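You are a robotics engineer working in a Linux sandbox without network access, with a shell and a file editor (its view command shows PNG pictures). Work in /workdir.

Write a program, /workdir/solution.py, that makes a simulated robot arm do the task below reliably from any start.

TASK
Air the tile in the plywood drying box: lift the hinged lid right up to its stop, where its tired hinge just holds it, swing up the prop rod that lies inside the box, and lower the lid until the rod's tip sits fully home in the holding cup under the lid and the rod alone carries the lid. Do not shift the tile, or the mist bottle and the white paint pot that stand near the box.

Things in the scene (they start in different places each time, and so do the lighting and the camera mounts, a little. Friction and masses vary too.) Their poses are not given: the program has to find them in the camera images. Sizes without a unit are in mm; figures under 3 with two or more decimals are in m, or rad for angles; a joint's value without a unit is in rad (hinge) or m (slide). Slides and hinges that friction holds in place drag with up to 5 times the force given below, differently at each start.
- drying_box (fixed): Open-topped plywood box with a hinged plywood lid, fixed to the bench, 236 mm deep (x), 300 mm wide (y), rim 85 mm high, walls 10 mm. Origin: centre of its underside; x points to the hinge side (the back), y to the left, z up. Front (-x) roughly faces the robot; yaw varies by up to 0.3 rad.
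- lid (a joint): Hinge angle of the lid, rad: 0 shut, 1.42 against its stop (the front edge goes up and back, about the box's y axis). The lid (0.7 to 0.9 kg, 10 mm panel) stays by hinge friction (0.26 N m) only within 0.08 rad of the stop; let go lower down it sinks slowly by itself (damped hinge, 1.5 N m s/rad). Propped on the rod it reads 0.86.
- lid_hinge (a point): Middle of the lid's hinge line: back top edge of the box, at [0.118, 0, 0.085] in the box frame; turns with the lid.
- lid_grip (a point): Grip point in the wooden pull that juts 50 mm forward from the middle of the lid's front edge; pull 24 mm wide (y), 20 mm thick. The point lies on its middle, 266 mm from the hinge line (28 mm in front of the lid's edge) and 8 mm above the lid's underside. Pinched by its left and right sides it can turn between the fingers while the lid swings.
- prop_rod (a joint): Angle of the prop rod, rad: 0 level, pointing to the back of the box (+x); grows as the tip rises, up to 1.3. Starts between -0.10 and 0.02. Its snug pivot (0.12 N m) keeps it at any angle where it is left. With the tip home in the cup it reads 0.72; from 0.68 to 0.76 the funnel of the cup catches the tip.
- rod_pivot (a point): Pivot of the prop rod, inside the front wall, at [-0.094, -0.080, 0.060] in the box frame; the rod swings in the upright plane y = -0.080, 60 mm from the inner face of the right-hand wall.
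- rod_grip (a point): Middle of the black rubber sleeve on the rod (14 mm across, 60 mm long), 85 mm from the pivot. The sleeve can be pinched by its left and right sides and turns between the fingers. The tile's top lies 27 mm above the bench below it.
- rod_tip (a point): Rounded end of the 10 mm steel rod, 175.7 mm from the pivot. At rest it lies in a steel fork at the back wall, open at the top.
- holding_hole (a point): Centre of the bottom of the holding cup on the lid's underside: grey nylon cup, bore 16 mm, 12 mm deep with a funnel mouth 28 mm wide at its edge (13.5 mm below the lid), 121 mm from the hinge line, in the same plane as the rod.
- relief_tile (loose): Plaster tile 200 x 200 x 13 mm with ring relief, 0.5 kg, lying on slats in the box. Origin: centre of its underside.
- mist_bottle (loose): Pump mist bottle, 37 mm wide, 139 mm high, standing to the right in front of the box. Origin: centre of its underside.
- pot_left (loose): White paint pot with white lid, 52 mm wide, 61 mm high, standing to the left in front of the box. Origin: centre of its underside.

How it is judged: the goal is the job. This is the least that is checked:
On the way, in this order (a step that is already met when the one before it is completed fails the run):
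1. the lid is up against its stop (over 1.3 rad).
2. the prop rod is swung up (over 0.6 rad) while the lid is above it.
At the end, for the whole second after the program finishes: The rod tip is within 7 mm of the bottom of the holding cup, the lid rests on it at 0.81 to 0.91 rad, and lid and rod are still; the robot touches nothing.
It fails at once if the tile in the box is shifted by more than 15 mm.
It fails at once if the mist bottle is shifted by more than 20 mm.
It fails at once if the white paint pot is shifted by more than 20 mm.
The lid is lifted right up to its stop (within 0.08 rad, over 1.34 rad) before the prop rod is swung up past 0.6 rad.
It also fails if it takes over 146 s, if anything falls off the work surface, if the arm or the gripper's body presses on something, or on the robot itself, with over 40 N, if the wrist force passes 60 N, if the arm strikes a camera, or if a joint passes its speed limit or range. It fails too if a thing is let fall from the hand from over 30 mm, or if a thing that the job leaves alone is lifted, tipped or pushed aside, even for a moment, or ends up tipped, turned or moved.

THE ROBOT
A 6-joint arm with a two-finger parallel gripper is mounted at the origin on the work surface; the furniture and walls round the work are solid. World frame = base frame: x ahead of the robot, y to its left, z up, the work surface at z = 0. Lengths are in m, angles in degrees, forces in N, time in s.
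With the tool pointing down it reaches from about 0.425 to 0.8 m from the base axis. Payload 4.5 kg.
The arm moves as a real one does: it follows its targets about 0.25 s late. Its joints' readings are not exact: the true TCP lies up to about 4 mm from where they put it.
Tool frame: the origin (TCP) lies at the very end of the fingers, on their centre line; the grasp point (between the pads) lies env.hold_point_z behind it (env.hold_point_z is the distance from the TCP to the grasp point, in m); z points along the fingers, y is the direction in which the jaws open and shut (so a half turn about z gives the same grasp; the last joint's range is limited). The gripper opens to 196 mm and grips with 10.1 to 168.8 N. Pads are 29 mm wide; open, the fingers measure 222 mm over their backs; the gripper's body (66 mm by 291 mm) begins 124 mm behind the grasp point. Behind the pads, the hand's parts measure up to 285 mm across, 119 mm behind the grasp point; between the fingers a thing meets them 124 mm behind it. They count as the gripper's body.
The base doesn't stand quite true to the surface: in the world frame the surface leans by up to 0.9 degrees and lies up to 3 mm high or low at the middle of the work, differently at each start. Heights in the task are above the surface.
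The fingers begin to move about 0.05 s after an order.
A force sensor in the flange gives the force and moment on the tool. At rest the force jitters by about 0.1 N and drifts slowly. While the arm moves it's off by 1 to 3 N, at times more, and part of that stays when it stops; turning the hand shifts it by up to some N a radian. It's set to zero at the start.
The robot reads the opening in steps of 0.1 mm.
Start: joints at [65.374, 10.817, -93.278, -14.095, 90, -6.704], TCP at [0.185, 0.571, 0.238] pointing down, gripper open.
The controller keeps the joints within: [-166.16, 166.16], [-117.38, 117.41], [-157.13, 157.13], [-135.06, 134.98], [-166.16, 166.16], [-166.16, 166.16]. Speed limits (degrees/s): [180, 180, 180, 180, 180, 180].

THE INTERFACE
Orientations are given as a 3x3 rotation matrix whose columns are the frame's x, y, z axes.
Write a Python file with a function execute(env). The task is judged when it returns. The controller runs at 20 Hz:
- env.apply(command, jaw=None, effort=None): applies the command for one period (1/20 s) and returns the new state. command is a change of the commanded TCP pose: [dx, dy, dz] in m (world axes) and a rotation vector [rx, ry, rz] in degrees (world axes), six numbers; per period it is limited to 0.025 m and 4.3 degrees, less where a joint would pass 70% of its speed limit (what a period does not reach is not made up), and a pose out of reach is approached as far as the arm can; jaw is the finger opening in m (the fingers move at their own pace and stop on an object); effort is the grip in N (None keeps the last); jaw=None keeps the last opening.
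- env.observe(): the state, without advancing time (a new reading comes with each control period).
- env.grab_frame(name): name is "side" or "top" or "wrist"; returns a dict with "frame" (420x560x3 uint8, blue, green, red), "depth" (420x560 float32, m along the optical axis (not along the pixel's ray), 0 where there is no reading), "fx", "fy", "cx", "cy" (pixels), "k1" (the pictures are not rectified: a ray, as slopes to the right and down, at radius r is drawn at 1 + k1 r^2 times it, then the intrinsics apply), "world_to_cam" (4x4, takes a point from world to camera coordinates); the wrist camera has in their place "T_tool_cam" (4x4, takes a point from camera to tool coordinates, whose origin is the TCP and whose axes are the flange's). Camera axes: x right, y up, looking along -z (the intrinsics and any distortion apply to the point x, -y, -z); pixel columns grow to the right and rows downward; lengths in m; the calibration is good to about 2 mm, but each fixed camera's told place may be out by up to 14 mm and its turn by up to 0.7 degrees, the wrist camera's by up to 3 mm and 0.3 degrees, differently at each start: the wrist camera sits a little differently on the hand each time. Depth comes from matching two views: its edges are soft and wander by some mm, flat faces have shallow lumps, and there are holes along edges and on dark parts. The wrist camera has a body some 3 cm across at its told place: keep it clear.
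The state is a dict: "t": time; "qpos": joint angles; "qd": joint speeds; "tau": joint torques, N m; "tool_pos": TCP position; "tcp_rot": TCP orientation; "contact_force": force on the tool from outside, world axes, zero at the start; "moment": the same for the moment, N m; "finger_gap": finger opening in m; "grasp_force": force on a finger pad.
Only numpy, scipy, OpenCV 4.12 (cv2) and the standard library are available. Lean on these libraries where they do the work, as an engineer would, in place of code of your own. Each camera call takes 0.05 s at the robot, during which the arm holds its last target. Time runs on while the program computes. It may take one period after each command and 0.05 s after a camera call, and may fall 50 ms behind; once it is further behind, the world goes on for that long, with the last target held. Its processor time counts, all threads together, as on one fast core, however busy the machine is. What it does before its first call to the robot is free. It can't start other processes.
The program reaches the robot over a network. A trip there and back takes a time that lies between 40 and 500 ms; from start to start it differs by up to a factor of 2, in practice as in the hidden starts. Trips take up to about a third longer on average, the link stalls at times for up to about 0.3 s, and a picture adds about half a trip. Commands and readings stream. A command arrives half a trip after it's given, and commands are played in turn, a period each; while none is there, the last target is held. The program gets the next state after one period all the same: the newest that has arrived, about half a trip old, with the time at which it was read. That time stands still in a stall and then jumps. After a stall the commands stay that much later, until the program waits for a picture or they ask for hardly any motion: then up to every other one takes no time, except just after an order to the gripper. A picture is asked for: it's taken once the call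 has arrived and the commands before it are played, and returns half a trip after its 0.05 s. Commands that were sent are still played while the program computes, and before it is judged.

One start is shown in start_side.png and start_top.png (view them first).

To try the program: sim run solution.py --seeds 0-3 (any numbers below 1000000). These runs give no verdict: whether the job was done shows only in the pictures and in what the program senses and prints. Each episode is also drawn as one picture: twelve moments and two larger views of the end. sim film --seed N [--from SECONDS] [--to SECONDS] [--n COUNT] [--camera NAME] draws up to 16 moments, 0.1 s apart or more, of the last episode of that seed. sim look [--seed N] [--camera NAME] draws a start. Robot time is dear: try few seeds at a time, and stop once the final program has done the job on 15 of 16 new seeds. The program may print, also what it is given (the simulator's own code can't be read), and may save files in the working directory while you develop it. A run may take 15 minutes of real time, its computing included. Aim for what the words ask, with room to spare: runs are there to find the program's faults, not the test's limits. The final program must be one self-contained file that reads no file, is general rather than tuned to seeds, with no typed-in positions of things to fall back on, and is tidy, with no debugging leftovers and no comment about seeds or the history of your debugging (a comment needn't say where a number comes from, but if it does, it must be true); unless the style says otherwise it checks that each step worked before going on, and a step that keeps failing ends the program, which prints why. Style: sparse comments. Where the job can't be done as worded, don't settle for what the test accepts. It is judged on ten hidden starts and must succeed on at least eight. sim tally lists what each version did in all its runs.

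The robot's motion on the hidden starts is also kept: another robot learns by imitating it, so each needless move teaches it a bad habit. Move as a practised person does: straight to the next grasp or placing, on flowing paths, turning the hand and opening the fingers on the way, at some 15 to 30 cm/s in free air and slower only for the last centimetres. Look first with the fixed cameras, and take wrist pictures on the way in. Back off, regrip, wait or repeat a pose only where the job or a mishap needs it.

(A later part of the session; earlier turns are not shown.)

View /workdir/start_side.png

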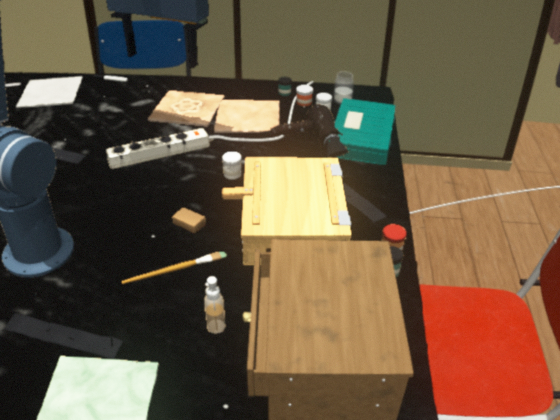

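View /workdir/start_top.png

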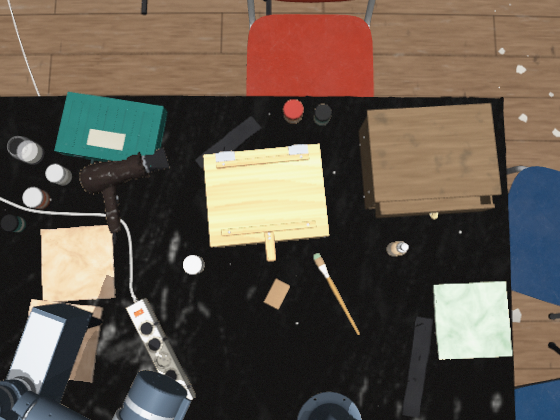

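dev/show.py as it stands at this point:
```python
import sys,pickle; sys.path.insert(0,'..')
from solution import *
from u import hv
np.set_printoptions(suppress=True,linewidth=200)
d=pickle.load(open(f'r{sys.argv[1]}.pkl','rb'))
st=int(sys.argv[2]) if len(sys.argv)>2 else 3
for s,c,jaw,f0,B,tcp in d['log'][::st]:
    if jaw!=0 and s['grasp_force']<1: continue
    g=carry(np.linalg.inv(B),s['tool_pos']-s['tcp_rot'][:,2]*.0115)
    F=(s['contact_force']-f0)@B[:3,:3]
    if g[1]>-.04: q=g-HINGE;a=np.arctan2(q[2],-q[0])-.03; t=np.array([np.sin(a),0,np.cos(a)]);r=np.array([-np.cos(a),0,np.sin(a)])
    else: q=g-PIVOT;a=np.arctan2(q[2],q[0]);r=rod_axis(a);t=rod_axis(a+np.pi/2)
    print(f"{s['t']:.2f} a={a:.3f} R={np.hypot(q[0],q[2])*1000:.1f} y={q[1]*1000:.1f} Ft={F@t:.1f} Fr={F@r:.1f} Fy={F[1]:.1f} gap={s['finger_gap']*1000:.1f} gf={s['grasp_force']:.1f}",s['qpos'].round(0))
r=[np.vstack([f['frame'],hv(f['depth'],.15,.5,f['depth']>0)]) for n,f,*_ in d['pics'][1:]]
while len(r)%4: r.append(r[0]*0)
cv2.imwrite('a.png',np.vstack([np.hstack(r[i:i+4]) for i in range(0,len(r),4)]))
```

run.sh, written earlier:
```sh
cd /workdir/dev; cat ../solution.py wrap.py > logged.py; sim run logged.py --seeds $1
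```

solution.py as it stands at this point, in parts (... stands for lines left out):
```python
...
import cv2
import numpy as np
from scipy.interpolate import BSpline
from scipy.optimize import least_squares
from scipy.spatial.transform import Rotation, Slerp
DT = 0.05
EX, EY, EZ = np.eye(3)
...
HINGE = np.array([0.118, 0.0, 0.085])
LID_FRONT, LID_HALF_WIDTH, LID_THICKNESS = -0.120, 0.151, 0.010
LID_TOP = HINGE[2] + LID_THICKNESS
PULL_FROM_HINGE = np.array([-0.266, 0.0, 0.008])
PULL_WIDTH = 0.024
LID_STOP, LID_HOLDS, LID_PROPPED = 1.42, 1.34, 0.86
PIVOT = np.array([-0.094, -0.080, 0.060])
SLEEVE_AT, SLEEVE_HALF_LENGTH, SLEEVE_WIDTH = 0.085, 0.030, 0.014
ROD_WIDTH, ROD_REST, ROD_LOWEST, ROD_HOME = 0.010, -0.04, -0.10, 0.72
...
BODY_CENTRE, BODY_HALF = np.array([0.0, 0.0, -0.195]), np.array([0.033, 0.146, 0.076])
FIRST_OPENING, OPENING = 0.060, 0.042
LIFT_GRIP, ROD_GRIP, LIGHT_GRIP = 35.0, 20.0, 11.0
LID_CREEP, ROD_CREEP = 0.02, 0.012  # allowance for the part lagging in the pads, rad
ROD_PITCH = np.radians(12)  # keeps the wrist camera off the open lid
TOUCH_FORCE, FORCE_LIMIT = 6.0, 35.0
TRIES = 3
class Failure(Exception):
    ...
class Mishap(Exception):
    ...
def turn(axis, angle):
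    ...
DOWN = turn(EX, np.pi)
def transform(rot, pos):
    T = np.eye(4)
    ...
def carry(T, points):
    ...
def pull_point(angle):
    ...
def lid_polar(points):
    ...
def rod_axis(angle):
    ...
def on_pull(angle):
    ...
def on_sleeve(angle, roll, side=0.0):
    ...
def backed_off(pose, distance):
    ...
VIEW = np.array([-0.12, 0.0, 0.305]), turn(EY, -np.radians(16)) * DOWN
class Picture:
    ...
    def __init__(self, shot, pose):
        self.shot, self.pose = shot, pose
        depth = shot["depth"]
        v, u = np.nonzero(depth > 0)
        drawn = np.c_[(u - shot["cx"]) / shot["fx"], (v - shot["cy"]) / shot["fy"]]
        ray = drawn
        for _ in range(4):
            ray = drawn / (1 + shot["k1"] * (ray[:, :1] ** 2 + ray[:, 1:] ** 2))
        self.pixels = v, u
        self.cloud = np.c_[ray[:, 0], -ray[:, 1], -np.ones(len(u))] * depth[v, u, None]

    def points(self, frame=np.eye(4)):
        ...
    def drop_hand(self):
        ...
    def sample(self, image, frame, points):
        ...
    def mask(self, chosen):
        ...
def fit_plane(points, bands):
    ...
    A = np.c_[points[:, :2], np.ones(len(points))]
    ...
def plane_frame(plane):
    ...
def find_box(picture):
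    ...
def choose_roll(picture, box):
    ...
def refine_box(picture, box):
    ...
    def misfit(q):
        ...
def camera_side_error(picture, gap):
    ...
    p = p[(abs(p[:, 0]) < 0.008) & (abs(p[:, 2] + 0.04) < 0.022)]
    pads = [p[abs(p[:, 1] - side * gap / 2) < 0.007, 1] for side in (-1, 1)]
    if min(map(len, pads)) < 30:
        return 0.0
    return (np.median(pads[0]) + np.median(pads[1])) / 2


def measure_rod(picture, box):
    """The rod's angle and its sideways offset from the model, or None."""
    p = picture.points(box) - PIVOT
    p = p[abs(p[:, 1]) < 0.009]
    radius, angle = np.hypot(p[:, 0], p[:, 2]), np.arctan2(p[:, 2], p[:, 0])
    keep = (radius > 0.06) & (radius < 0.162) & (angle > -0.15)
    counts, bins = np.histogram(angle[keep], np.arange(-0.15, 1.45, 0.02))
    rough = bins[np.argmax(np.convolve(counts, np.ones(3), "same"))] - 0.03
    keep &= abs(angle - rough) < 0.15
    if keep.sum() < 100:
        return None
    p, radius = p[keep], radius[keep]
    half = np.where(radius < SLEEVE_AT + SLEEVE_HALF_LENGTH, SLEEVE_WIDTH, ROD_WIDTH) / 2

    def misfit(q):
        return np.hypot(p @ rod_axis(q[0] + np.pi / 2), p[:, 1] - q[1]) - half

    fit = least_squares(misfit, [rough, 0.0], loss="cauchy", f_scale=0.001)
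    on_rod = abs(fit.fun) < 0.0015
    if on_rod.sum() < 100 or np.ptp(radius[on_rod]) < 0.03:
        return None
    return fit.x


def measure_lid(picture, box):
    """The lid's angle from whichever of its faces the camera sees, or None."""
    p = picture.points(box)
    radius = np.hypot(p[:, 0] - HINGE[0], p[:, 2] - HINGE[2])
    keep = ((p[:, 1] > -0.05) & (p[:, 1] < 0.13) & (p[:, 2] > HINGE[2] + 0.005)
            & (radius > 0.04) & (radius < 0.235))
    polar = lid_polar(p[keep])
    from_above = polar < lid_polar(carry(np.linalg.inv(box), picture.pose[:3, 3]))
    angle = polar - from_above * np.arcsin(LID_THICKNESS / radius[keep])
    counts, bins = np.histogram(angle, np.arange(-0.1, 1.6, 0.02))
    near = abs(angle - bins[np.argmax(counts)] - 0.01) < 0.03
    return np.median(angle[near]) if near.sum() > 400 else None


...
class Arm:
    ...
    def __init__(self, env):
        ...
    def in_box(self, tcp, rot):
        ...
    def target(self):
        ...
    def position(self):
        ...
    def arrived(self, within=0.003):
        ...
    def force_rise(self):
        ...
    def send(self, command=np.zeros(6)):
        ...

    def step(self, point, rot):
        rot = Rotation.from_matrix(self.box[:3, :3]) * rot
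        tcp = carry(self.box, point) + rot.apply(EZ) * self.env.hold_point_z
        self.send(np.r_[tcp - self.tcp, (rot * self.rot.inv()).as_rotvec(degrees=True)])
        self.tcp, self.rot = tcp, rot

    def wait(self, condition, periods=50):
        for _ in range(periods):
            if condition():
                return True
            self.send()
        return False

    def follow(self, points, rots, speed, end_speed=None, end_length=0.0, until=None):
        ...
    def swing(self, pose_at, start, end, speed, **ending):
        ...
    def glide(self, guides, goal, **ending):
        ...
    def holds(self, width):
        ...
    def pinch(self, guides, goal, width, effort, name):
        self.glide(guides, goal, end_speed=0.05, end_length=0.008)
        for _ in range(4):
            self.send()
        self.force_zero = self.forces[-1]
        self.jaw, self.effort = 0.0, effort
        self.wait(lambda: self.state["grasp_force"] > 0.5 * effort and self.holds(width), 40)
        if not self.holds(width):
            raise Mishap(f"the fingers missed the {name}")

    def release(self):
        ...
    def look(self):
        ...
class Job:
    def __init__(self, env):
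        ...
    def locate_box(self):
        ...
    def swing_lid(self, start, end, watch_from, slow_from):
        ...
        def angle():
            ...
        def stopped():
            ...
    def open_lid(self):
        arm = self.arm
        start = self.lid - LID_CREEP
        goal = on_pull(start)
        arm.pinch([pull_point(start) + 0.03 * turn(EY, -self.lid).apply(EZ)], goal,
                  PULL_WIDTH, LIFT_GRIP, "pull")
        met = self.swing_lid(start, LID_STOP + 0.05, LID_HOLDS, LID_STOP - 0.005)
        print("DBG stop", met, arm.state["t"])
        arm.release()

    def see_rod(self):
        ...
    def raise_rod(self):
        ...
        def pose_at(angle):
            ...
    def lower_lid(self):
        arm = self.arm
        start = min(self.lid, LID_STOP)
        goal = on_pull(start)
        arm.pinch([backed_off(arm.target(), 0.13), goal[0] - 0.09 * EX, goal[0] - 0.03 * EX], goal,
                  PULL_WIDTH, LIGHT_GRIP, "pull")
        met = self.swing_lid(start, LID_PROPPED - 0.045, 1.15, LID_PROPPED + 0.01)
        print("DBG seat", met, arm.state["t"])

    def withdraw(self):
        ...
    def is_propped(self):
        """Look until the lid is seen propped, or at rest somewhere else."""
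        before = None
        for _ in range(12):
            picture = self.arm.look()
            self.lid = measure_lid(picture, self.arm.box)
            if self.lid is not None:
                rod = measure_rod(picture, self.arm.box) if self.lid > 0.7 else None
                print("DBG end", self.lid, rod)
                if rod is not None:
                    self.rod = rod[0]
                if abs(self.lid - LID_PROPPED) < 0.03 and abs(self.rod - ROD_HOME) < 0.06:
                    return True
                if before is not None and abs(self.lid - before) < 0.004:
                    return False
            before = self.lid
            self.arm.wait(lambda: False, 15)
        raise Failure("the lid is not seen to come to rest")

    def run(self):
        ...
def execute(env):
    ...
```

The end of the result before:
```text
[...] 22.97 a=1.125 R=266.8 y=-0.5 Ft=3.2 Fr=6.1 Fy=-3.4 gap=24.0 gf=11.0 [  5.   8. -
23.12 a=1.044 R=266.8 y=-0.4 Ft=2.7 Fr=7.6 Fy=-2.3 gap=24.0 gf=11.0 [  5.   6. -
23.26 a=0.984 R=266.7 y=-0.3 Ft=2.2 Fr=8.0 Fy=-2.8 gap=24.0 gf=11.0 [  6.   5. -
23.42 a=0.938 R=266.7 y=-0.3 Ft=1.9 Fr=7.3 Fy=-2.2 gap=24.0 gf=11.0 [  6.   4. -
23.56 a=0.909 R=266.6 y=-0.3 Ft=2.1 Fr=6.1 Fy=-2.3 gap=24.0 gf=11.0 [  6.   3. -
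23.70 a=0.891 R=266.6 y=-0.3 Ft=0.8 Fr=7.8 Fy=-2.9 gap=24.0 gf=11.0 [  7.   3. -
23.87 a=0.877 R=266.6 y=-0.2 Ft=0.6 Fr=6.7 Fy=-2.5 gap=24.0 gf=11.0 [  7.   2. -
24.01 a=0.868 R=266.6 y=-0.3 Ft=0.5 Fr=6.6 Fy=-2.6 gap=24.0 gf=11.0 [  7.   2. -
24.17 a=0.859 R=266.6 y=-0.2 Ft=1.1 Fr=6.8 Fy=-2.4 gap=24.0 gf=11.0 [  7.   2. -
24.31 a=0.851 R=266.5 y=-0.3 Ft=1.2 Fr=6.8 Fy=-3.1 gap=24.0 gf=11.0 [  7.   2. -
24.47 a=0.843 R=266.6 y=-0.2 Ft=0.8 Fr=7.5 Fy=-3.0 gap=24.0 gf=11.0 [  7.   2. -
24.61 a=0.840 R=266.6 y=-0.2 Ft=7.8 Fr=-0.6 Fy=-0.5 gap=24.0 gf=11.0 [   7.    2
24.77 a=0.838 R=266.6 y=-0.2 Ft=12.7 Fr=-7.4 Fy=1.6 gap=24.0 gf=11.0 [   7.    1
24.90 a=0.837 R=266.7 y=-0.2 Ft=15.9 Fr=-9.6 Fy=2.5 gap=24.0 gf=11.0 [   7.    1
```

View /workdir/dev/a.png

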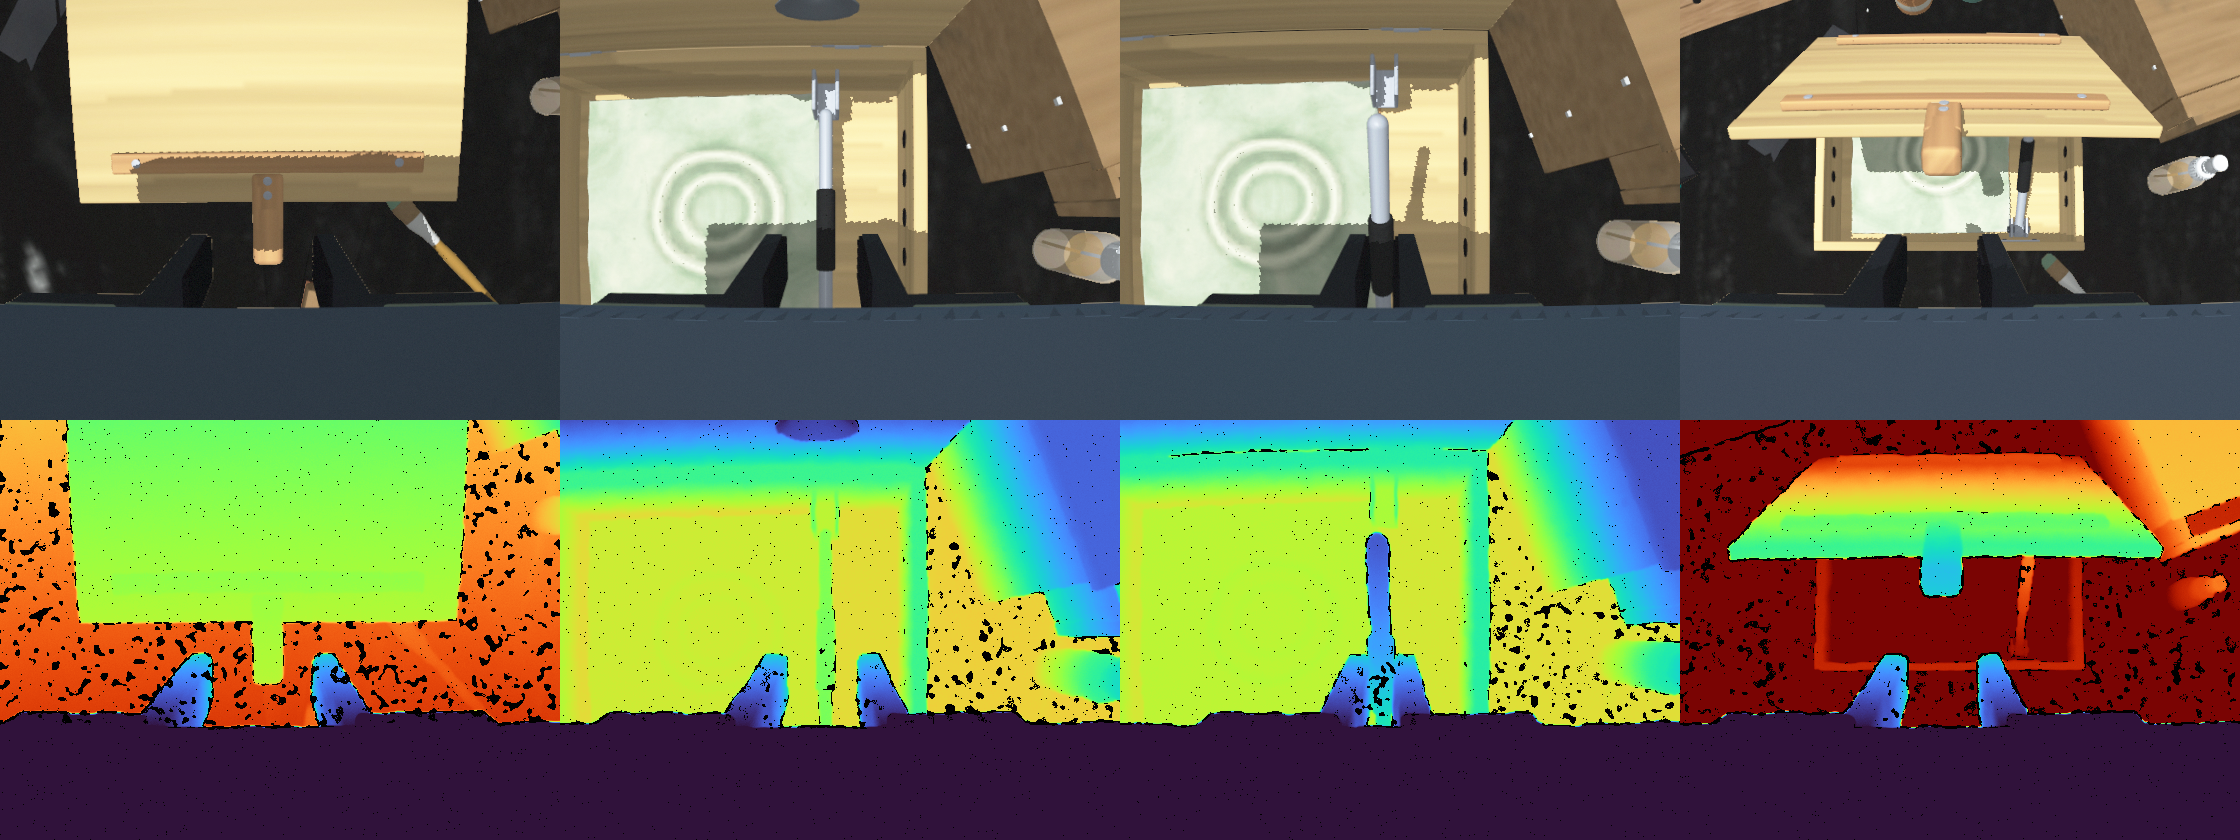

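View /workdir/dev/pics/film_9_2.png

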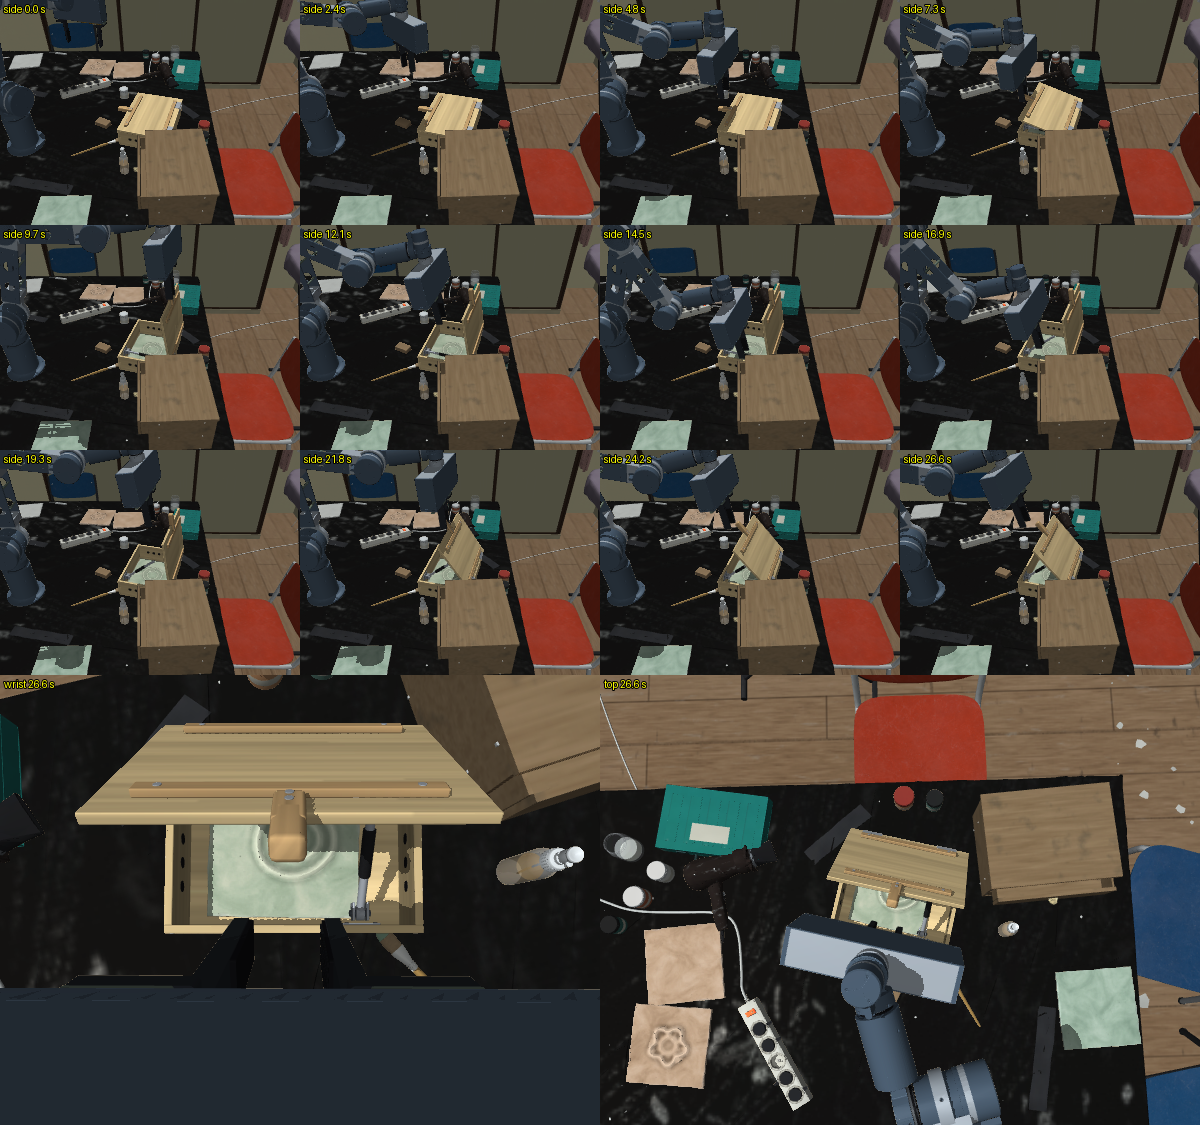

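```bash
cd /workdir; python3 - <<'E'
s=open('solution.py').read()
s=s.replace('''        for _ in range(4):
            self.send()
''','''        self.pause(7)  # the arm lags its target
''')
s=s.replace('''    def wait(self''','''    def pause(self, periods):
        for _ in range(periods):
            self.send()

    def wait(self''')
s=s.replace("self.arm.wait(lambda: False, 15)","self.arm.pause(15)")
s=s.replace("LID_HOLDS, LID_STOP - 0.005)","LID_HOLDS, LID_STOP)").replace("1.15, LID_PROPPED + 0.01)","1.15, LID_PROPPED)")
open('solution.py','w').write(s)
E
cd dev; bash run.sh 3-8 | grep -v drawn
```

```text
seed 3: ran (27.67 s, 0.31 s of it while the program computed)
  peaks (forces smoothed over 0.04 s; joint_speed as a share of its limit): {'wrist_N': 23.57, 'joint_speed': 0.37}
  printed:
    DBG stop 1.4386681240756443 10.1917
    DBG rod [-1.07256752e-16 -7.97359798e-17] 1.4225745425436849
    DBG rod [0.75028344 0.00113623] 1.4217504122782532
    DBG rod [0.72722777 0.00147791] 1.4247689467793723
    DBG seat 0.8473525307392566 24.0083
    DBG end 0.8530499002956431 [ 7.07855456e-01 -1.29775504e-06]
    Done: the lid rests on the rod at 0.853 rad
    box [ 0.573  0.116 -0.005] 0.05 cam 0.00010711909573236575 roll 14.999999999999998
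    saved 5729_1157
seed 4: ran (29.97 s, 0.49 s of it while the program computed)
  peaks (forces smoothed over 0.04 s; joint_speed as a share of its limit): {'wrist_N': 23.82, 'joint_speed': 0.39}
  printed:
    DBG stop 1.4161073511395819 10.6417
    DBG rod [ 0.00856564 -0.000287  ] 1.4300319620719963
    DBG rod [ 6.95536262e-01 -3.02941916e-04] 1.4356279316643477
    DBG rod [ 7.25212326e-01 -1.76973161e-04] 1.4366732300350318
    DBG seat 0.8591226340882298 25.725
    DBG end 0.8629213937630905 [ 0.72222005 -0.0007825 ]
    Done: the lid rests on the rod at 0.863 rad
    box [ 0.616  0.143 -0.004] -0.24 cam 0.00024404042627969996 roll 0.0
    saved 6164_1427
seed 5: ran (31.99 s, 0.37 s of it while the program computed)
  peaks (forces smoothed over 0.04 s; joint_speed as a share of its limit): {'wrist_N': 25.15, 'joint_speed': 0.38}
  printed:
    DBG stop 1.4184412842072696 11.125
    DBG rod [-0.08832656  0.00030705] 1.4228408085346964
    DBG rod [6.95937783e-01 1.98876022e-04] 1.4254921627838049
    DBG rod [7.11656338e-01 2.14598820e-04] 1.406851776181497
    DBG seat 0.8528584532887448 27.3
    DBG end 0.8580437689338956 [7.27478862e-01 2.06756054e-05]
    Done: the lid rests on the rod at 0.858 rad
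    box [ 0.611  0.171 -0.005] -0.12 cam 0.0011397841563904037 roll 0.0
    saved 6114_1714
seed 6: ran (44.33 s, 0.84 s of it while the program computed)
  peaks (forces smoothed over 0.04 s; joint_speed as a share of its limit): {'wrist_N': 25.29, 'joint_speed': 0.35}
  printed:
    DBG stop 1.4393561900877925 10.4833
    DBG rod [-1.36199745e-16 -6.42763054e-17] 1.4171283305205333
    DBG rod [0.74621553 0.00126454] 1.4173107161562484
    DBG rod [ 6.77594106e-01 -1.23346764e-04] 1.426485448154838
    DBG rod [0.7643396  0.00133034] 1.4173267322499163
    DBG rod [ 6.6330369e-01 -1.3161720e-04] 1.4197259876343966
    Mishap: the rod will not come into line with the cup
    DBG end 1.4065765824966567 [6.63629683e-01 1.99536096e-05]
    DBG end 1.4061759081204523 [ 6.60659784e-01 -1.79656663e-04]
    Not propped: lid at 1.41 rad, rod at 0.66 rad
    DBG stop 1.3862825964773395 27.8917
    DBG rod [ 6.64043651e-01 -2.12090969e-04] 1.412613296994286
    DBG rod [ 7.14374996e-01 -1.08447534e-04] 1.4165182945999242
    DBG seat 0.8406146140824944 40.425
    DBG end 0.8511288207991156 [ 7.13748605e-01 -4.94535128e-04]
    Done: the lid rests on the rod at 0.851 rad
    box [0.595 0.127 0.   ] -0.07 cam 0.001292937756095798 roll 10.0
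    saved 5951_1265
seed 7: ran (29.62 s, 0.18 s of it while the program computed)
  peaks (forces smoothed over 0.04 s; joint_speed as a share of its limit): {'wrist_N': 26.76, 'joint_speed': 0.38}
  printed:
    DBG stop 1.4314685305028845 10.825
    DBG rod [-0.001684   -0.00020233] 1.4221427147880137
    DBG rod [ 7.17420263e-01 -1.89650592e-04] 1.4254637625734077
    DBG seat 0.8539100579504412 25.25
    DBG end 0.8531325670270083 [ 7.17991870e-01 -6.52002577e-04]
    Done: the lid rests on the rod at 0.853 rad
    box [ 0.599  0.181 -0.001] -0.16 cam -0.0004088715114726124 roll 0.0
    saved 5990_1810
seed 8: ran (31.48 s, 0.42 s of it while the program computed)
  peaks (forces smoothed over 0.04 s; joint_speed as a share of its limit): {'wrist_N': 22.61, 'joint_speed': 0.36}
  printed:
    DBG stop 1.4408875061716058 10.6333
    DBG rod [-0.08669661  0.00018821] 1.4225013703483982
    DBG rod [ 7.66153879e-01 -4.10047382e-04] 1.4253738713728121
    DBG rod [6.62987356e-01 2.85740987e-04] 1.4272616121117412
    DBG rod [7.18807511e-01 1.60906053e-04] 1.4253133959233908
    DBG seat 0.8486926626901855 27.3167
    DBG end 0.853752197003688 [ 7.18258008e-01 -3.37870768e-04]
    Done: the lid rests on the rod at 0.854 rad
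    box [ 0.584  0.189 -0.003] 0.18 cam -0.0004564210150020658 roll 0.0
    saved 5840_1891
6 run
```

```bash
cd /workdir/dev; for r in 5840_1891 5951_1265 6164_1427; do python3 show.py $r 2 | awk '$3 ~ /R=8/' | cut -c1-72 | head -64; python3 - <<E
import pickle
print([round(p[2]['t'],2) for p in pickle.load(open('r$r.pkl','rb'))['pics']])
E
done
```

```text
15.65 a=0.022 R=82.8 y=0.2 Ft=-1.0 Fr=0.7 Fy=0.0 gap=42.0 gf=0.0 [   3. 
15.75 a=-0.022 R=83.4 y=0.4 Ft=-0.6 Fr=0.4 Fy=-0.8 gap=42.0 gf=0.0 [   3
15.85 a=-0.045 R=83.8 y=0.5 Ft=0.1 Fr=0.3 Fy=-1.2 gap=42.0 gf=0.0 [   3.
15.95 a=-0.054 R=84.0 y=0.5 Ft=0.1 Fr=0.6 Fy=-0.3 gap=42.0 gf=0.0 [   3.
16.05 a=-0.057 R=84.2 y=0.4 Ft=-0.6 Fr=0.3 Fy=-0.2 gap=34.5 gf=0.0 [   3
16.15 a=-0.058 R=84.4 y=0.4 Ft=-1.0 Fr=1.1 Fy=2.7 gap=14.4 gf=3.8 [   3.
16.25 a=-0.058 R=84.4 y=-0.1 Ft=1.7 Fr=-2.5 Fy=-1.2 gap=13.7 gf=20.1 [  
16.35 a=-0.058 R=84.4 y=-0.1 Ft=2.5 Fr=-3.7 Fy=-1.4 gap=13.7 gf=20.0 [  
16.45 a=-0.058 R=84.4 y=-0.1 Ft=3.5 Fr=-4.7 Fy=-1.9 gap=13.7 gf=20.0 [  
16.55 a=-0.059 R=84.4 y=-0.1 Ft=3.8 Fr=-5.9 Fy=-2.1 gap=13.7 gf=20.0 [  
16.64 a=-0.059 R=84.4 y=-0.1 Ft=3.8 Fr=-5.9 Fy=-1.9 gap=13.7 gf=20.0 [  
16.74 a=-0.059 R=84.4 y=-0.1 Ft=3.7 Fr=-6.7 Fy=-2.1 gap=13.7 gf=20.0 [  
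16.85 a=-0.049 R=84.3 y=-0.0 Ft=-10.4 Fr=8.4 Fy=-3.8 gap=13.7 gf=20.0 [ 
16.95 a=-0.002 R=84.2 y=-0.1 Ft=-10.8 Fr=8.6 Fy=-3.3 gap=13.7 gf=20.0 [ 
17.05 a=0.069 R=84.2 y=-0.0 Ft=-10.2 Fr=7.5 Fy=-3.5 gap=13.7 gf=20.0 [  
17.15 a=0.150 R=84.3 y=-0.0 Ft=-10.6 Fr=5.3 Fy=-5.4 gap=13.7 gf=20.0 [  
17.25 a=0.237 R=84.3 y=-0.0 Ft=-9.9 Fr=4.7 Fy=-6.3 gap=13.7 gf=20.0 [   
17.35 a=0.326 R=84.4 y=-0.0 Ft=-11.0 Fr=1.1 Fy=-4.8 gap=13.7 gf=20.0 [  
17.44 a=0.408 R=84.7 y=-0.0 Ft=-10.0 Fr=-0.6 Fy=-5.5 gap=13.7 gf=20.0 [ 
17.55 a=0.503 R=84.9 y=0.0 Ft=-9.6 Fr=-1.7 Fy=-5.0 gap=13.7 gf=20.0 [   
17.64 a=0.575 R=85.1 y=0.0 Ft=-9.2 Fr=-2.5 Fy=-4.9 gap=13.7 gf=20.0 [   
17.75 a=0.646 R=85.3 y=0.0 Ft=-10.3 Fr=-3.5 Fy=-3.7 gap=13.7 gf=20.0 [  
17.85 a=0.694 R=85.4 y=0.0 Ft=-9.6 Fr=-3.2 Fy=-4.2 gap=13.7 gf=20.0 [   
17.95 a=0.721 R=85.5 y=0.0 Ft=-9.3 Fr=-3.6 Fy=-4.7 gap=13.7 gf=20.0 [   
18.68 a=0.745 R=85.5 y=0.1 Ft=-10.0 Fr=-3.6 Fy=-4.3 gap=13.7 gf=20.0 [  
18.77 a=0.745 R=85.6 y=0.1 Ft=-10.0 Fr=-3.5 Fy=-4.2 gap=13.7 gf=20.0 [  
18.88 a=0.745 R=85.5 y=0.1 Ft=-9.9 Fr=-3.6 Fy=-3.9 gap=13.7 gf=20.0 [   
18.98 a=0.745 R=85.6 y=0.1 Ft=-10.0 Fr=-3.8 Fy=-4.3 gap=13.7 gf=20.0 [  
19.07 a=0.745 R=85.5 y=0.0 Ft=-10.0 Fr=-3.6 Fy=-4.1 gap=13.7 gf=20.0 [  
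19.18 a=0.743 R=85.5 y=0.0 Ft=0.9 Fr=-3.4 Fy=-3.4 gap=13.7 gf=20.0 [   3
19.27 a=0.730 R=85.5 y=0.0 Ft=4.0 Fr=-3.9 Fy=-3.3 gap=13.7 gf=20.0 [   3
20.06 a=0.700 R=85.4 y=0.0 Ft=7.6 Fr=-4.4 Fy=-1.9 gap=13.7 gf=20.0 [   3
20.16 a=0.700 R=85.5 y=0.0 Ft=8.0 Fr=-4.4 Fy=-2.0 gap=13.7 gf=20.0 [   3
20.26 a=0.700 R=85.5 y=0.0 Ft=7.8 Fr=-4.5 Fy=-2.0 gap=13.7 gf=20.0 [   3
20.36 a=0.700 R=85.5 y=-0.0 Ft=7.7 Fr=-4.2 Fy=-2.1 gap=13.7 gf=20.0 [   
20.46 a=0.700 R=85.4 y=0.0 Ft=7.8 Fr=-4.4 Fy=-2.0 gap=13.7 gf=20.0 [   3
20.56 a=0.703 R=85.5 y=0.0 Ft=-3.2 Fr=-4.3 Fy=-3.2 gap=13.7 gf=20.0 [   
20.66 a=0.722 R=85.6 y=0.1 Ft=-8.4 Fr=-5.1 Fy=-4.7 gap=13.7 gf=20.0 [   
21.37 a=0.759 R=85.6 y=0.1 Ft=-8.7 Fr=-5.3 Fy=-5.2 gap=13.7 gf=20.0 [   
21.47 a=0.759 R=85.7 y=0.1 Ft=-8.9 Fr=-5.3 Fy=-5.3 gap=13.7 gf=20.0 [   
21.57 a=0.759 R=85.6 y=0.0 Ft=-8.8 Fr=-5.3 Fy=-5.4 gap=13.7 gf=20.0 [   
21.67 a=0.759 R=85.7 y=0.0 Ft=-8.6 Fr=-5.1 Fy=-5.0 gap=13.7 gf=20.0 [   
[0.42, 4.26, 14.2, 18.57, 19.89, 21.32, 29.9]
15.28 a=0.083 R=84.0 y=1.4 Ft=-0.6 Fr=-0.4 Fy=-0.1 gap=42.0 gf=0.0 [   4
15.38 a=0.054 R=84.3 y=1.0 Ft=0.3 Fr=0.4 Fy=0.5 gap=42.0 gf=0.0 [   4.  
15.48 a=0.040 R=84.6 y=0.9 Ft=-0.1 Fr=-0.4 Fy=0.2 gap=42.0 gf=0.0 [   4.
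15.57 a=0.035 R=84.7 y=0.8 Ft=0.3 Fr=-0.2 Fy=0.2 gap=40.4 gf=0.0 [   4. 
15.68 a=0.033 R=84.8 y=0.8 Ft=0.5 Fr=0.2 Fy=0.1 gap=23.2 gf=0.0 [   4.  
15.78 a=0.033 R=84.8 y=-0.2 Ft=2.9 Fr=-2.5 Fy=-2.7 gap=13.7 gf=19.3 [   
15.88 a=0.032 R=84.8 y=-0.2 Ft=2.8 Fr=-2.9 Fy=-3.8 gap=13.7 gf=20.0 [   
15.97 a=0.031 R=84.8 y=-0.2 Ft=3.1 Fr=-2.6 Fy=-4.0 gap=13.7 gf=20.0 [   
16.08 a=0.031 R=84.8 y=-0.2 Ft=3.1 Fr=-2.7 Fy=-4.1 gap=13.7 gf=20.0 [   
16.18 a=0.031 R=84.8 y=-0.2 Ft=3.0 Fr=-2.6 Fy=-4.0 gap=13.7 gf=20.0 [   
16.28 a=0.036 R=84.7 y=-0.2 Ft=-6.3 Fr=9.4 Fy=-4.9 gap=13.7 gf=20.0 [   
16.38 a=0.072 R=84.7 y=-0.2 Ft=-8.4 Fr=11.3 Fy=-5.0 gap=13.7 gf=20.0 [  
16.48 a=0.135 R=84.8 y=-0.2 Ft=-8.9 Fr=10.3 Fy=-3.8 gap=13.7 gf=20.0 [  
16.58 a=0.215 R=84.9 y=-0.1 Ft=-9.3 Fr=9.3 Fy=-3.2 gap=13.7 gf=20.0 [   
16.68 a=0.300 R=85.0 y=-0.1 Ft=-8.2 Fr=8.0 Fy=-2.8 gap=13.7 gf=20.0 [   
16.78 a=0.389 R=85.2 y=-0.1 Ft=-8.6 Fr=4.8 Fy=-4.7 gap=13.7 gf=20.0 [   
16.88 a=0.477 R=85.5 y=0.0 Ft=-7.7 Fr=3.7 Fy=-4.3 gap=13.7 gf=20.0 [   3
16.98 a=0.559 R=85.8 y=0.1 Ft=-7.7 Fr=2.5 Fy=-5.0 gap=13.7 gf=19.9 [   3
17.05 a=0.607 R=86.0 y=0.1 Ft=-7.2 Fr=2.3 Fy=-5.3 gap=13.7 gf=19.9 [   3
17.05 a=0.607 R=86.0 y=0.1 Ft=-7.2 Fr=2.3 Fy=-5.3 gap=13.7 gf=19.9 [   3
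17.28 a=0.716 R=86.4 y=0.2 Ft=-5.8 Fr=0.6 Fy=-4.4 gap=13.7 gf=20.0 [   3
17.98 a=0.747 R=86.5 y=0.2 Ft=-7.0 Fr=1.0 Fy=-4.1 gap=13.7 gf=20.0 [   3
18.08 a=0.747 R=86.5 y=0.2 Ft=-6.9 Fr=1.0 Fy=-4.0 gap=13.7 gf=20.0 [   3
18.70 a=0.729 R=86.4 y=0.2 Ft=2.1 Fr=2.1 Fy=-3.8 gap=13.7 gf=20.0 [   3.
18.79 a=0.727 R=86.4 y=0.2 Ft=2.6 Fr=2.1 Fy=-4.5 gap=13.7 gf=20.0 [   3.
18.90 a=0.725 R=86.4 y=0.2 Ft=2.7 Fr=1.8 Fy=-5.3 gap=13.7 gf=20.0 [   3.
19.00 a=0.724 R=86.3 y=0.2 Ft=2.9 Fr=1.4 Fy=-5.9 gap=13.7 gf=20.0 [   3.
19.09 a=0.724 R=86.4 y=0.2 Ft=2.3 Fr=1.5 Fy=-5.8 gap=13.7 gf=20.0 [   3.
19.20 a=0.729 R=86.4 y=0.3 Ft=-4.6 Fr=1.3 Fy=-6.1 gap=13.7 gf=20.0 [   3
19.29 a=0.744 R=86.5 y=0.3 Ft=-5.9 Fr=1.3 Fy=-6.5 gap=13.7 gf=20.0 [   3
20.02 a=0.766 R=86.6 y=0.3 Ft=-6.0 Fr=1.9 Fy=-7.1 gap=13.7 gf=20.0 [   3
20.12 a=0.766 R=86.5 y=0.3 Ft=-6.3 Fr=1.7 Fy=-7.3 gap=13.7 gf=20.0 [   3
20.22 a=0.766 R=86.6 y=0.3 Ft=-6.4 Fr=1.9 Fy=-7.2 gap=13.7 gf=20.0 [   3
20.32 a=0.766 R=86.5 y=0.3 Ft=-6.4 Fr=1.6 Fy=-7.2 gap=13.7 gf=20.0 [   3
20.42 a=0.766 R=86.6 y=0.3 Ft=-4.8 Fr=2.6 Fy=-6.8 gap=13.7 gf=20.0 [   3
20.51 a=0.757 R=86.5 y=0.3 Ft=1.8 Fr=2.2 Fy=-6.6 gap=13.7 gf=20.0 [   3.
21.19 a=0.722 R=86.3 y=0.3 Ft=5.3 Fr=1.9 Fy=-6.0 gap=13.7 gf=20.0 [   3.
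21.29 a=0.722 R=86.4 y=0.3 Ft=5.3 Fr=1.7 Fy=-5.9 gap=13.7 gf=20.0 [   3.
21.39 a=0.722 R=86.3 y=0.3 Ft=5.5 Fr=1.9 Fy=-5.8 gap=13.7 gf=20.0 [   3.
21.49 a=0.722 R=86.4 y=0.3 Ft=5.2 Fr=1.8 Fy=-6.1 gap=13.7 gf=20.0 [   3.
32.55 a=0.730 R=88.3 y=1.0 Ft=-0.4 Fr=-0.6 Fy=-0.8 gap=42.0 gf=0.0 [   3
32.65 a=0.708 R=87.2 y=0.7 Ft=-0.5 Fr=-0.6 Fy=0.0 gap=42.0 gf=0.0 [   3.
32.74 a=0.698 R=86.8 y=0.6 Ft=-0.2 Fr=-0.4 Fy=-0.4 gap=42.0 gf=0.0 [   3
32.84 a=0.693 R=86.6 y=0.6 Ft=0.0 Fr=0.2 Fy=0.0 gap=40.4 gf=0.0 [   3.  
32.94 a=0.691 R=86.5 y=0.5 Ft=-0.5 Fr=-0.2 Fy=-0.5 gap=23.2 gf=0.0 [   3
33.05 a=0.691 R=86.5 y=-0.3 Ft=2.4 Fr=-0.9 Fy=-3.6 gap=13.7 gf=19.7 [   
33.14 a=0.690 R=86.5 y=-0.2 Ft=2.5 Fr=-0.8 Fy=-4.0 gap=13.7 gf=20.0 [   
33.25 a=0.690 R=86.5 y=-0.2 Ft=2.9 Fr=-0.8 Fy=-4.8 gap=13.7 gf=20.0 [   
33.35 a=0.689 R=86.5 y=-0.2 Ft=2.8 Fr=-0.2 Fy=-5.5 gap=13.7 gf=20.0 [   
33.45 a=0.689 R=86.5 y=-0.2 Ft=3.1 Fr=-0.2 Fy=-5.7 gap=13.7 gf=20.0 [   
33.55 a=0.694 R=86.5 y=-0.2 Ft=-5.2 Fr=1.9 Fy=-5.8 gap=13.7 gf=20.0 [   
33.65 a=0.713 R=86.5 y=-0.2 Ft=-7.3 Fr=1.5 Fy=-5.6 gap=13.7 gf=20.0 [   
34.38 a=0.746 R=86.6 y=-0.2 Ft=-8.1 Fr=2.2 Fy=-5.7 gap=13.7 gf=20.0 [   
34.47 a=0.747 R=86.6 y=-0.2 Ft=-8.0 Fr=2.5 Fy=-5.6 gap=13.7 gf=20.0 [   
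34.58 a=0.746 R=86.6 y=-0.2 Ft=-8.1 Fr=2.6 Fy=-5.6 gap=13.7 gf=20.0 [   
34.67 a=0.746 R=86.6 y=-0.2 Ft=-7.8 Fr=2.5 Fy=-5.7 gap=13.7 gf=20.0 [   
[0.37, 4.27, 13.85, 17.88, 18.65, 19.82, 21.08, 24.12, 25.39, 31.07, 34.22, 42.75]
15.58 a=0.171 R=83.4 y=-0.1 Ft=0.3 Fr=-0.6 Fy=0.7 gap=42.0 gf=0.0 [   1.
15.70 a=0.099 R=83.8 y=-0.2 Ft=0.2 Fr=-0.7 Fy=0.4 gap=42.0 gf=0.0 [   1.
15.80 a=0.064 R=84.2 y=-0.2 Ft=0.4 Fr=-0.7 Fy=1.0 gap=42.0 gf=0.0 [   1.
15.89 a=0.049 R=84.5 y=-0.1 Ft=0.4 Fr=-0.2 Fy=0.2 gap=42.0 gf=0.0 [   1.
15.99 a=0.042 R=84.6 y=-0.1 Ft=-0.1 Fr=-0.7 Fy=0.8 gap=42.0 gf=0.0 [   1
16.09 a=0.038 R=84.7 y=-0.1 Ft=-0.0 Fr=-0.4 Fy=0.6 gap=30.0 gf=0.0 [   1
16.19 a=0.036 R=84.8 y=-0.6 Ft=3.3 Fr=-4.3 Fy=0.6 gap=13.8 gf=17.8 [   1
16.29 a=0.036 R=84.8 y=-0.6 Ft=3.5 Fr=-4.5 Fy=-2.0 gap=13.7 gf=20.0 [   
16.39 a=0.035 R=84.8 y=-0.6 Ft=4.5 Fr=-4.9 Fy=-2.3 gap=13.7 gf=20.0 [   
16.49 a=0.035 R=84.7 y=-0.6 Ft=4.6 Fr=-4.9 Fy=-2.6 gap=13.7 gf=20.0 [   
16.59 a=0.035 R=84.8 y=-0.6 Ft=4.6 Fr=-4.8 Fy=-2.4 gap=13.7 gf=20.0 [   
16.68 a=0.035 R=84.8 y=-0.5 Ft=4.9 Fr=-4.8 Fy=-2.1 gap=13.7 gf=20.0 [   
16.79 a=0.035 R=84.7 y=-0.6 Ft=0.3 Fr=0.5 Fy=-1.0 gap=13.7 gf=20.0 [   1
16.89 a=0.058 R=84.6 y=-0.6 Ft=-10.5 Fr=11.5 Fy=1.6 gap=13.7 gf=20.0 [  
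16.99 a=0.115 R=84.5 y=-0.6 Ft=-10.2 Fr=10.3 Fy=2.5 gap=13.7 gf=20.0 [  
17.09 a=0.192 R=84.4 y=-0.6 Ft=-10.2 Fr=8.7 Fy=3.4 gap=13.7 gf=20.0 [   
17.19 a=0.279 R=84.5 y=-0.6 Ft=-9.9 Fr=7.4 Fy=3.1 gap=13.7 gf=20.0 [   1
17.29 a=0.369 R=84.5 y=-0.6 Ft=-9.1 Fr=3.2 Fy=1.2 gap=13.7 gf=20.0 [   1
17.39 a=0.461 R=84.7 y=-0.5 Ft=-9.6 Fr=3.5 Fy=0.5 gap=13.7 gf=20.0 [   2
17.50 a=0.554 R=84.9 y=-0.5 Ft=-9.4 Fr=2.0 Fy=1.4 gap=13.7 gf=20.0 [   2
17.59 a=0.620 R=85.1 y=-0.5 Ft=-9.3 Fr=0.9 Fy=1.1 gap=13.7 gf=20.0 [   2
17.69 a=0.676 R=85.2 y=-0.5 Ft=-9.8 Fr=0.5 Fy=1.3 gap=13.7 gf=20.0 [   2
17.79 a=0.710 R=85.3 y=-0.5 Ft=-9.3 Fr=-0.1 Fy=1.2 gap=13.7 gf=20.0 [   
18.55 a=0.741 R=85.4 y=-0.5 Ft=-10.0 Fr=-0.1 Fy=0.6 gap=13.7 gf=20.0 [  
18.64 a=0.741 R=85.4 y=-0.5 Ft=-10.1 Fr=-0.2 Fy=0.5 gap=13.7 gf=20.0 [  
18.74 a=0.741 R=85.3 y=-0.5 Ft=-10.2 Fr=-0.2 Fy=0.8 gap=13.7 gf=20.0 [  
18.84 a=0.741 R=85.3 y=-0.5 Ft=-9.8 Fr=-0.2 Fy=0.6 gap=13.7 gf=20.0 [   
18.94 a=0.741 R=85.4 y=-0.5 Ft=-9.8 Fr=-0.1 Fy=0.4 gap=13.7 gf=20.0 [   
19.05 a=0.743 R=85.4 y=-0.5 Ft=-10.1 Fr=0.1 Fy=0.6 gap=13.7 gf=20.0 [   
19.14 a=0.752 R=85.4 y=-0.5 Ft=-9.8 Fr=-0.3 Fy=0.9 gap=13.7 gf=20.0 [   
19.98 a=0.772 R=85.5 y=-0.4 Ft=-9.8 Fr=-0.6 Fy=1.5 gap=13.7 gf=20.0 [   
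20.09 a=0.772 R=85.5 y=-0.5 Ft=-9.7 Fr=-0.7 Fy=1.2 gap=13.7 gf=20.0 [   
20.19 a=0.772 R=85.5 y=-0.5 Ft=-9.6 Fr=-0.8 Fy=1.5 gap=13.7 gf=20.0 [   
20.29 a=0.772 R=85.5 y=-0.5 Ft=-9.8 Fr=-0.8 Fy=1.5 gap=13.7 gf=20.0 [   
[0.45, 4.67, 14.24, 18.48, 19.8, 28.35]
```

```bash
cd /workdir; python3 - <<'E'
s=open('solution.py').read()
a=s.index('def measure_rod');b=s.index('def measure_lid')
s=s[:a]+'''def measure_rod(picture, box):
    """The rod's angle and its sideways offset from the model, or None."""
    p = picture.points(box) - PIVOT
    radius = np.hypot(p[:, 0], p[:, 2])
    keep = (abs(p[:, 1]) < 0.009) & (radius > 0.06) & (radius < 0.162) & (p[:, 2] > -0.018)
    p, radius = p[keep], radius[keep]
    half = np.where(radius < SLEEVE_AT + SLEEVE_HALF_LENGTH, SLEEVE_WIDTH, ROD_WIDTH) / 2
    angle = np.arctan2(p[:, 2], p[:, 0]) - 0.8 * half / radius
    counts, bins = np.histogram(angle, np.arange(-0.16, 1.4, 0.02))
    rough = bins[np.argmax(np.convolve(counts, [1, 2, 1], "same"))] + 0.01
    keep = abs(angle - rough) < 0.08
    if keep.sum() < 100:
        return None
    p, radius, half = p[keep], radius[keep], half[keep]

    def misfit(q):
        # Only the upper half of the rod can be seen.
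        up = p @ rod_axis(rough + q[0] + np.pi / 2)
        return np.hypot(np.maximum(up, 0), p[:, 1] - q[1]) - half + np.minimum(up, 0)

    fit = least_squares(misfit, np.zeros(2), loss="cauchy", f_scale=0.001, x_scale=[0.01, 0.001])
    on_rod = abs(fit.fun) < 0.0015
    if on_rod.sum() < 100 or np.ptp(radius[on_rod]) < 0.03:
        return None
    return rough + fit.x[0], fit.x[1]


'''+s[b:]
open('solution.py','w').write(s)
E
cd dev; cat > t3.py <<'E'
import sys,pickle,glob; sys.path.insert(0,'..')
from solution import *
for fn in sorted(glob.glob('r*.pkl')):
    d=pickle.load(open(fn,'rb'));o=[]
    for n,f,s,B,e in d['pics'][2:]:
        if n!='wrist': continue
        pic=Picture(f,transform(s['tcp_rot'],s['tool_pos'])@transform(np.eye(3),-e*EY)@f['T_tool_cam']); pic.drop_hand()
        r=measure_rod(pic,B); g=carry(np.linalg.inv(B),s['tool_pos']-s['tcp_rot'][:,2]*.0115)-PIVOT
        o.append('None' if r is None else '%.3f/%.1f'%(r[0],r[1]*1e3)+(' (h%.3f)'%np.arctan2(g[2],g[0]) if s['finger_gap']<.02 else ''))
    print(fn,o)
E
python3 t3.py
```

```text
r0.pkl ['-0.035/-1.0', '0.704/-0.5 (h0.740)', '0.708/-0.3', 'None']
r5729_1157.pkl ['-0.009/-0.6', '0.690/-0.2 (h0.748)', '0.667/-0.2 (h0.722)', '0.707/0.2']
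r5797_1209.pkl ['-0.072/0.7', '0.730/0.9 (h0.751)', '0.728/-0.9']
r5840_1891.pkl ['-0.087/0.2', '0.705/0.1 (h0.744)', '0.663/0.2 (h0.700)', '0.719/0.2 (h0.759)', '0.717/-0.1']
r5927_1866.pkl ['-0.030/-0.6', '0.700/-0.6 (h0.744)', '0.665/-0.6 (h0.707)', '0.707/0.2']
r5951_1265.pkl ['-0.017/-0.4', '0.686/-0.1 (h0.747)', '0.678/-0.1 (h0.732)', '0.705/-0.0 (h0.766)', '0.663/-0.1 (h0.722)', '0.663/0.2', '0.661/-0.1', '0.664/-0.2', '0.714/-0.1 (h0.746)', '0.714/-0.3']
r5990_1810.pkl ['-0.001/-0.2', '0.717/-0.2 (h0.752)', '0.718/-0.6']
r5994_1196.pkl ['-0.034/-0.5', '0.711/-0.1 (h0.753)', '0.709/0.3']
r6114_1714.pkl ['-0.089/0.3', '0.696/0.2 (h0.755)', '0.712/0.2 (h0.780)', '0.727/0.2']
r6164_1427.pkl ['0.008/-0.3', '0.696/-0.3 (h0.741)', '0.725/-0.1 (h0.772)', '0.722/-0.7']
```

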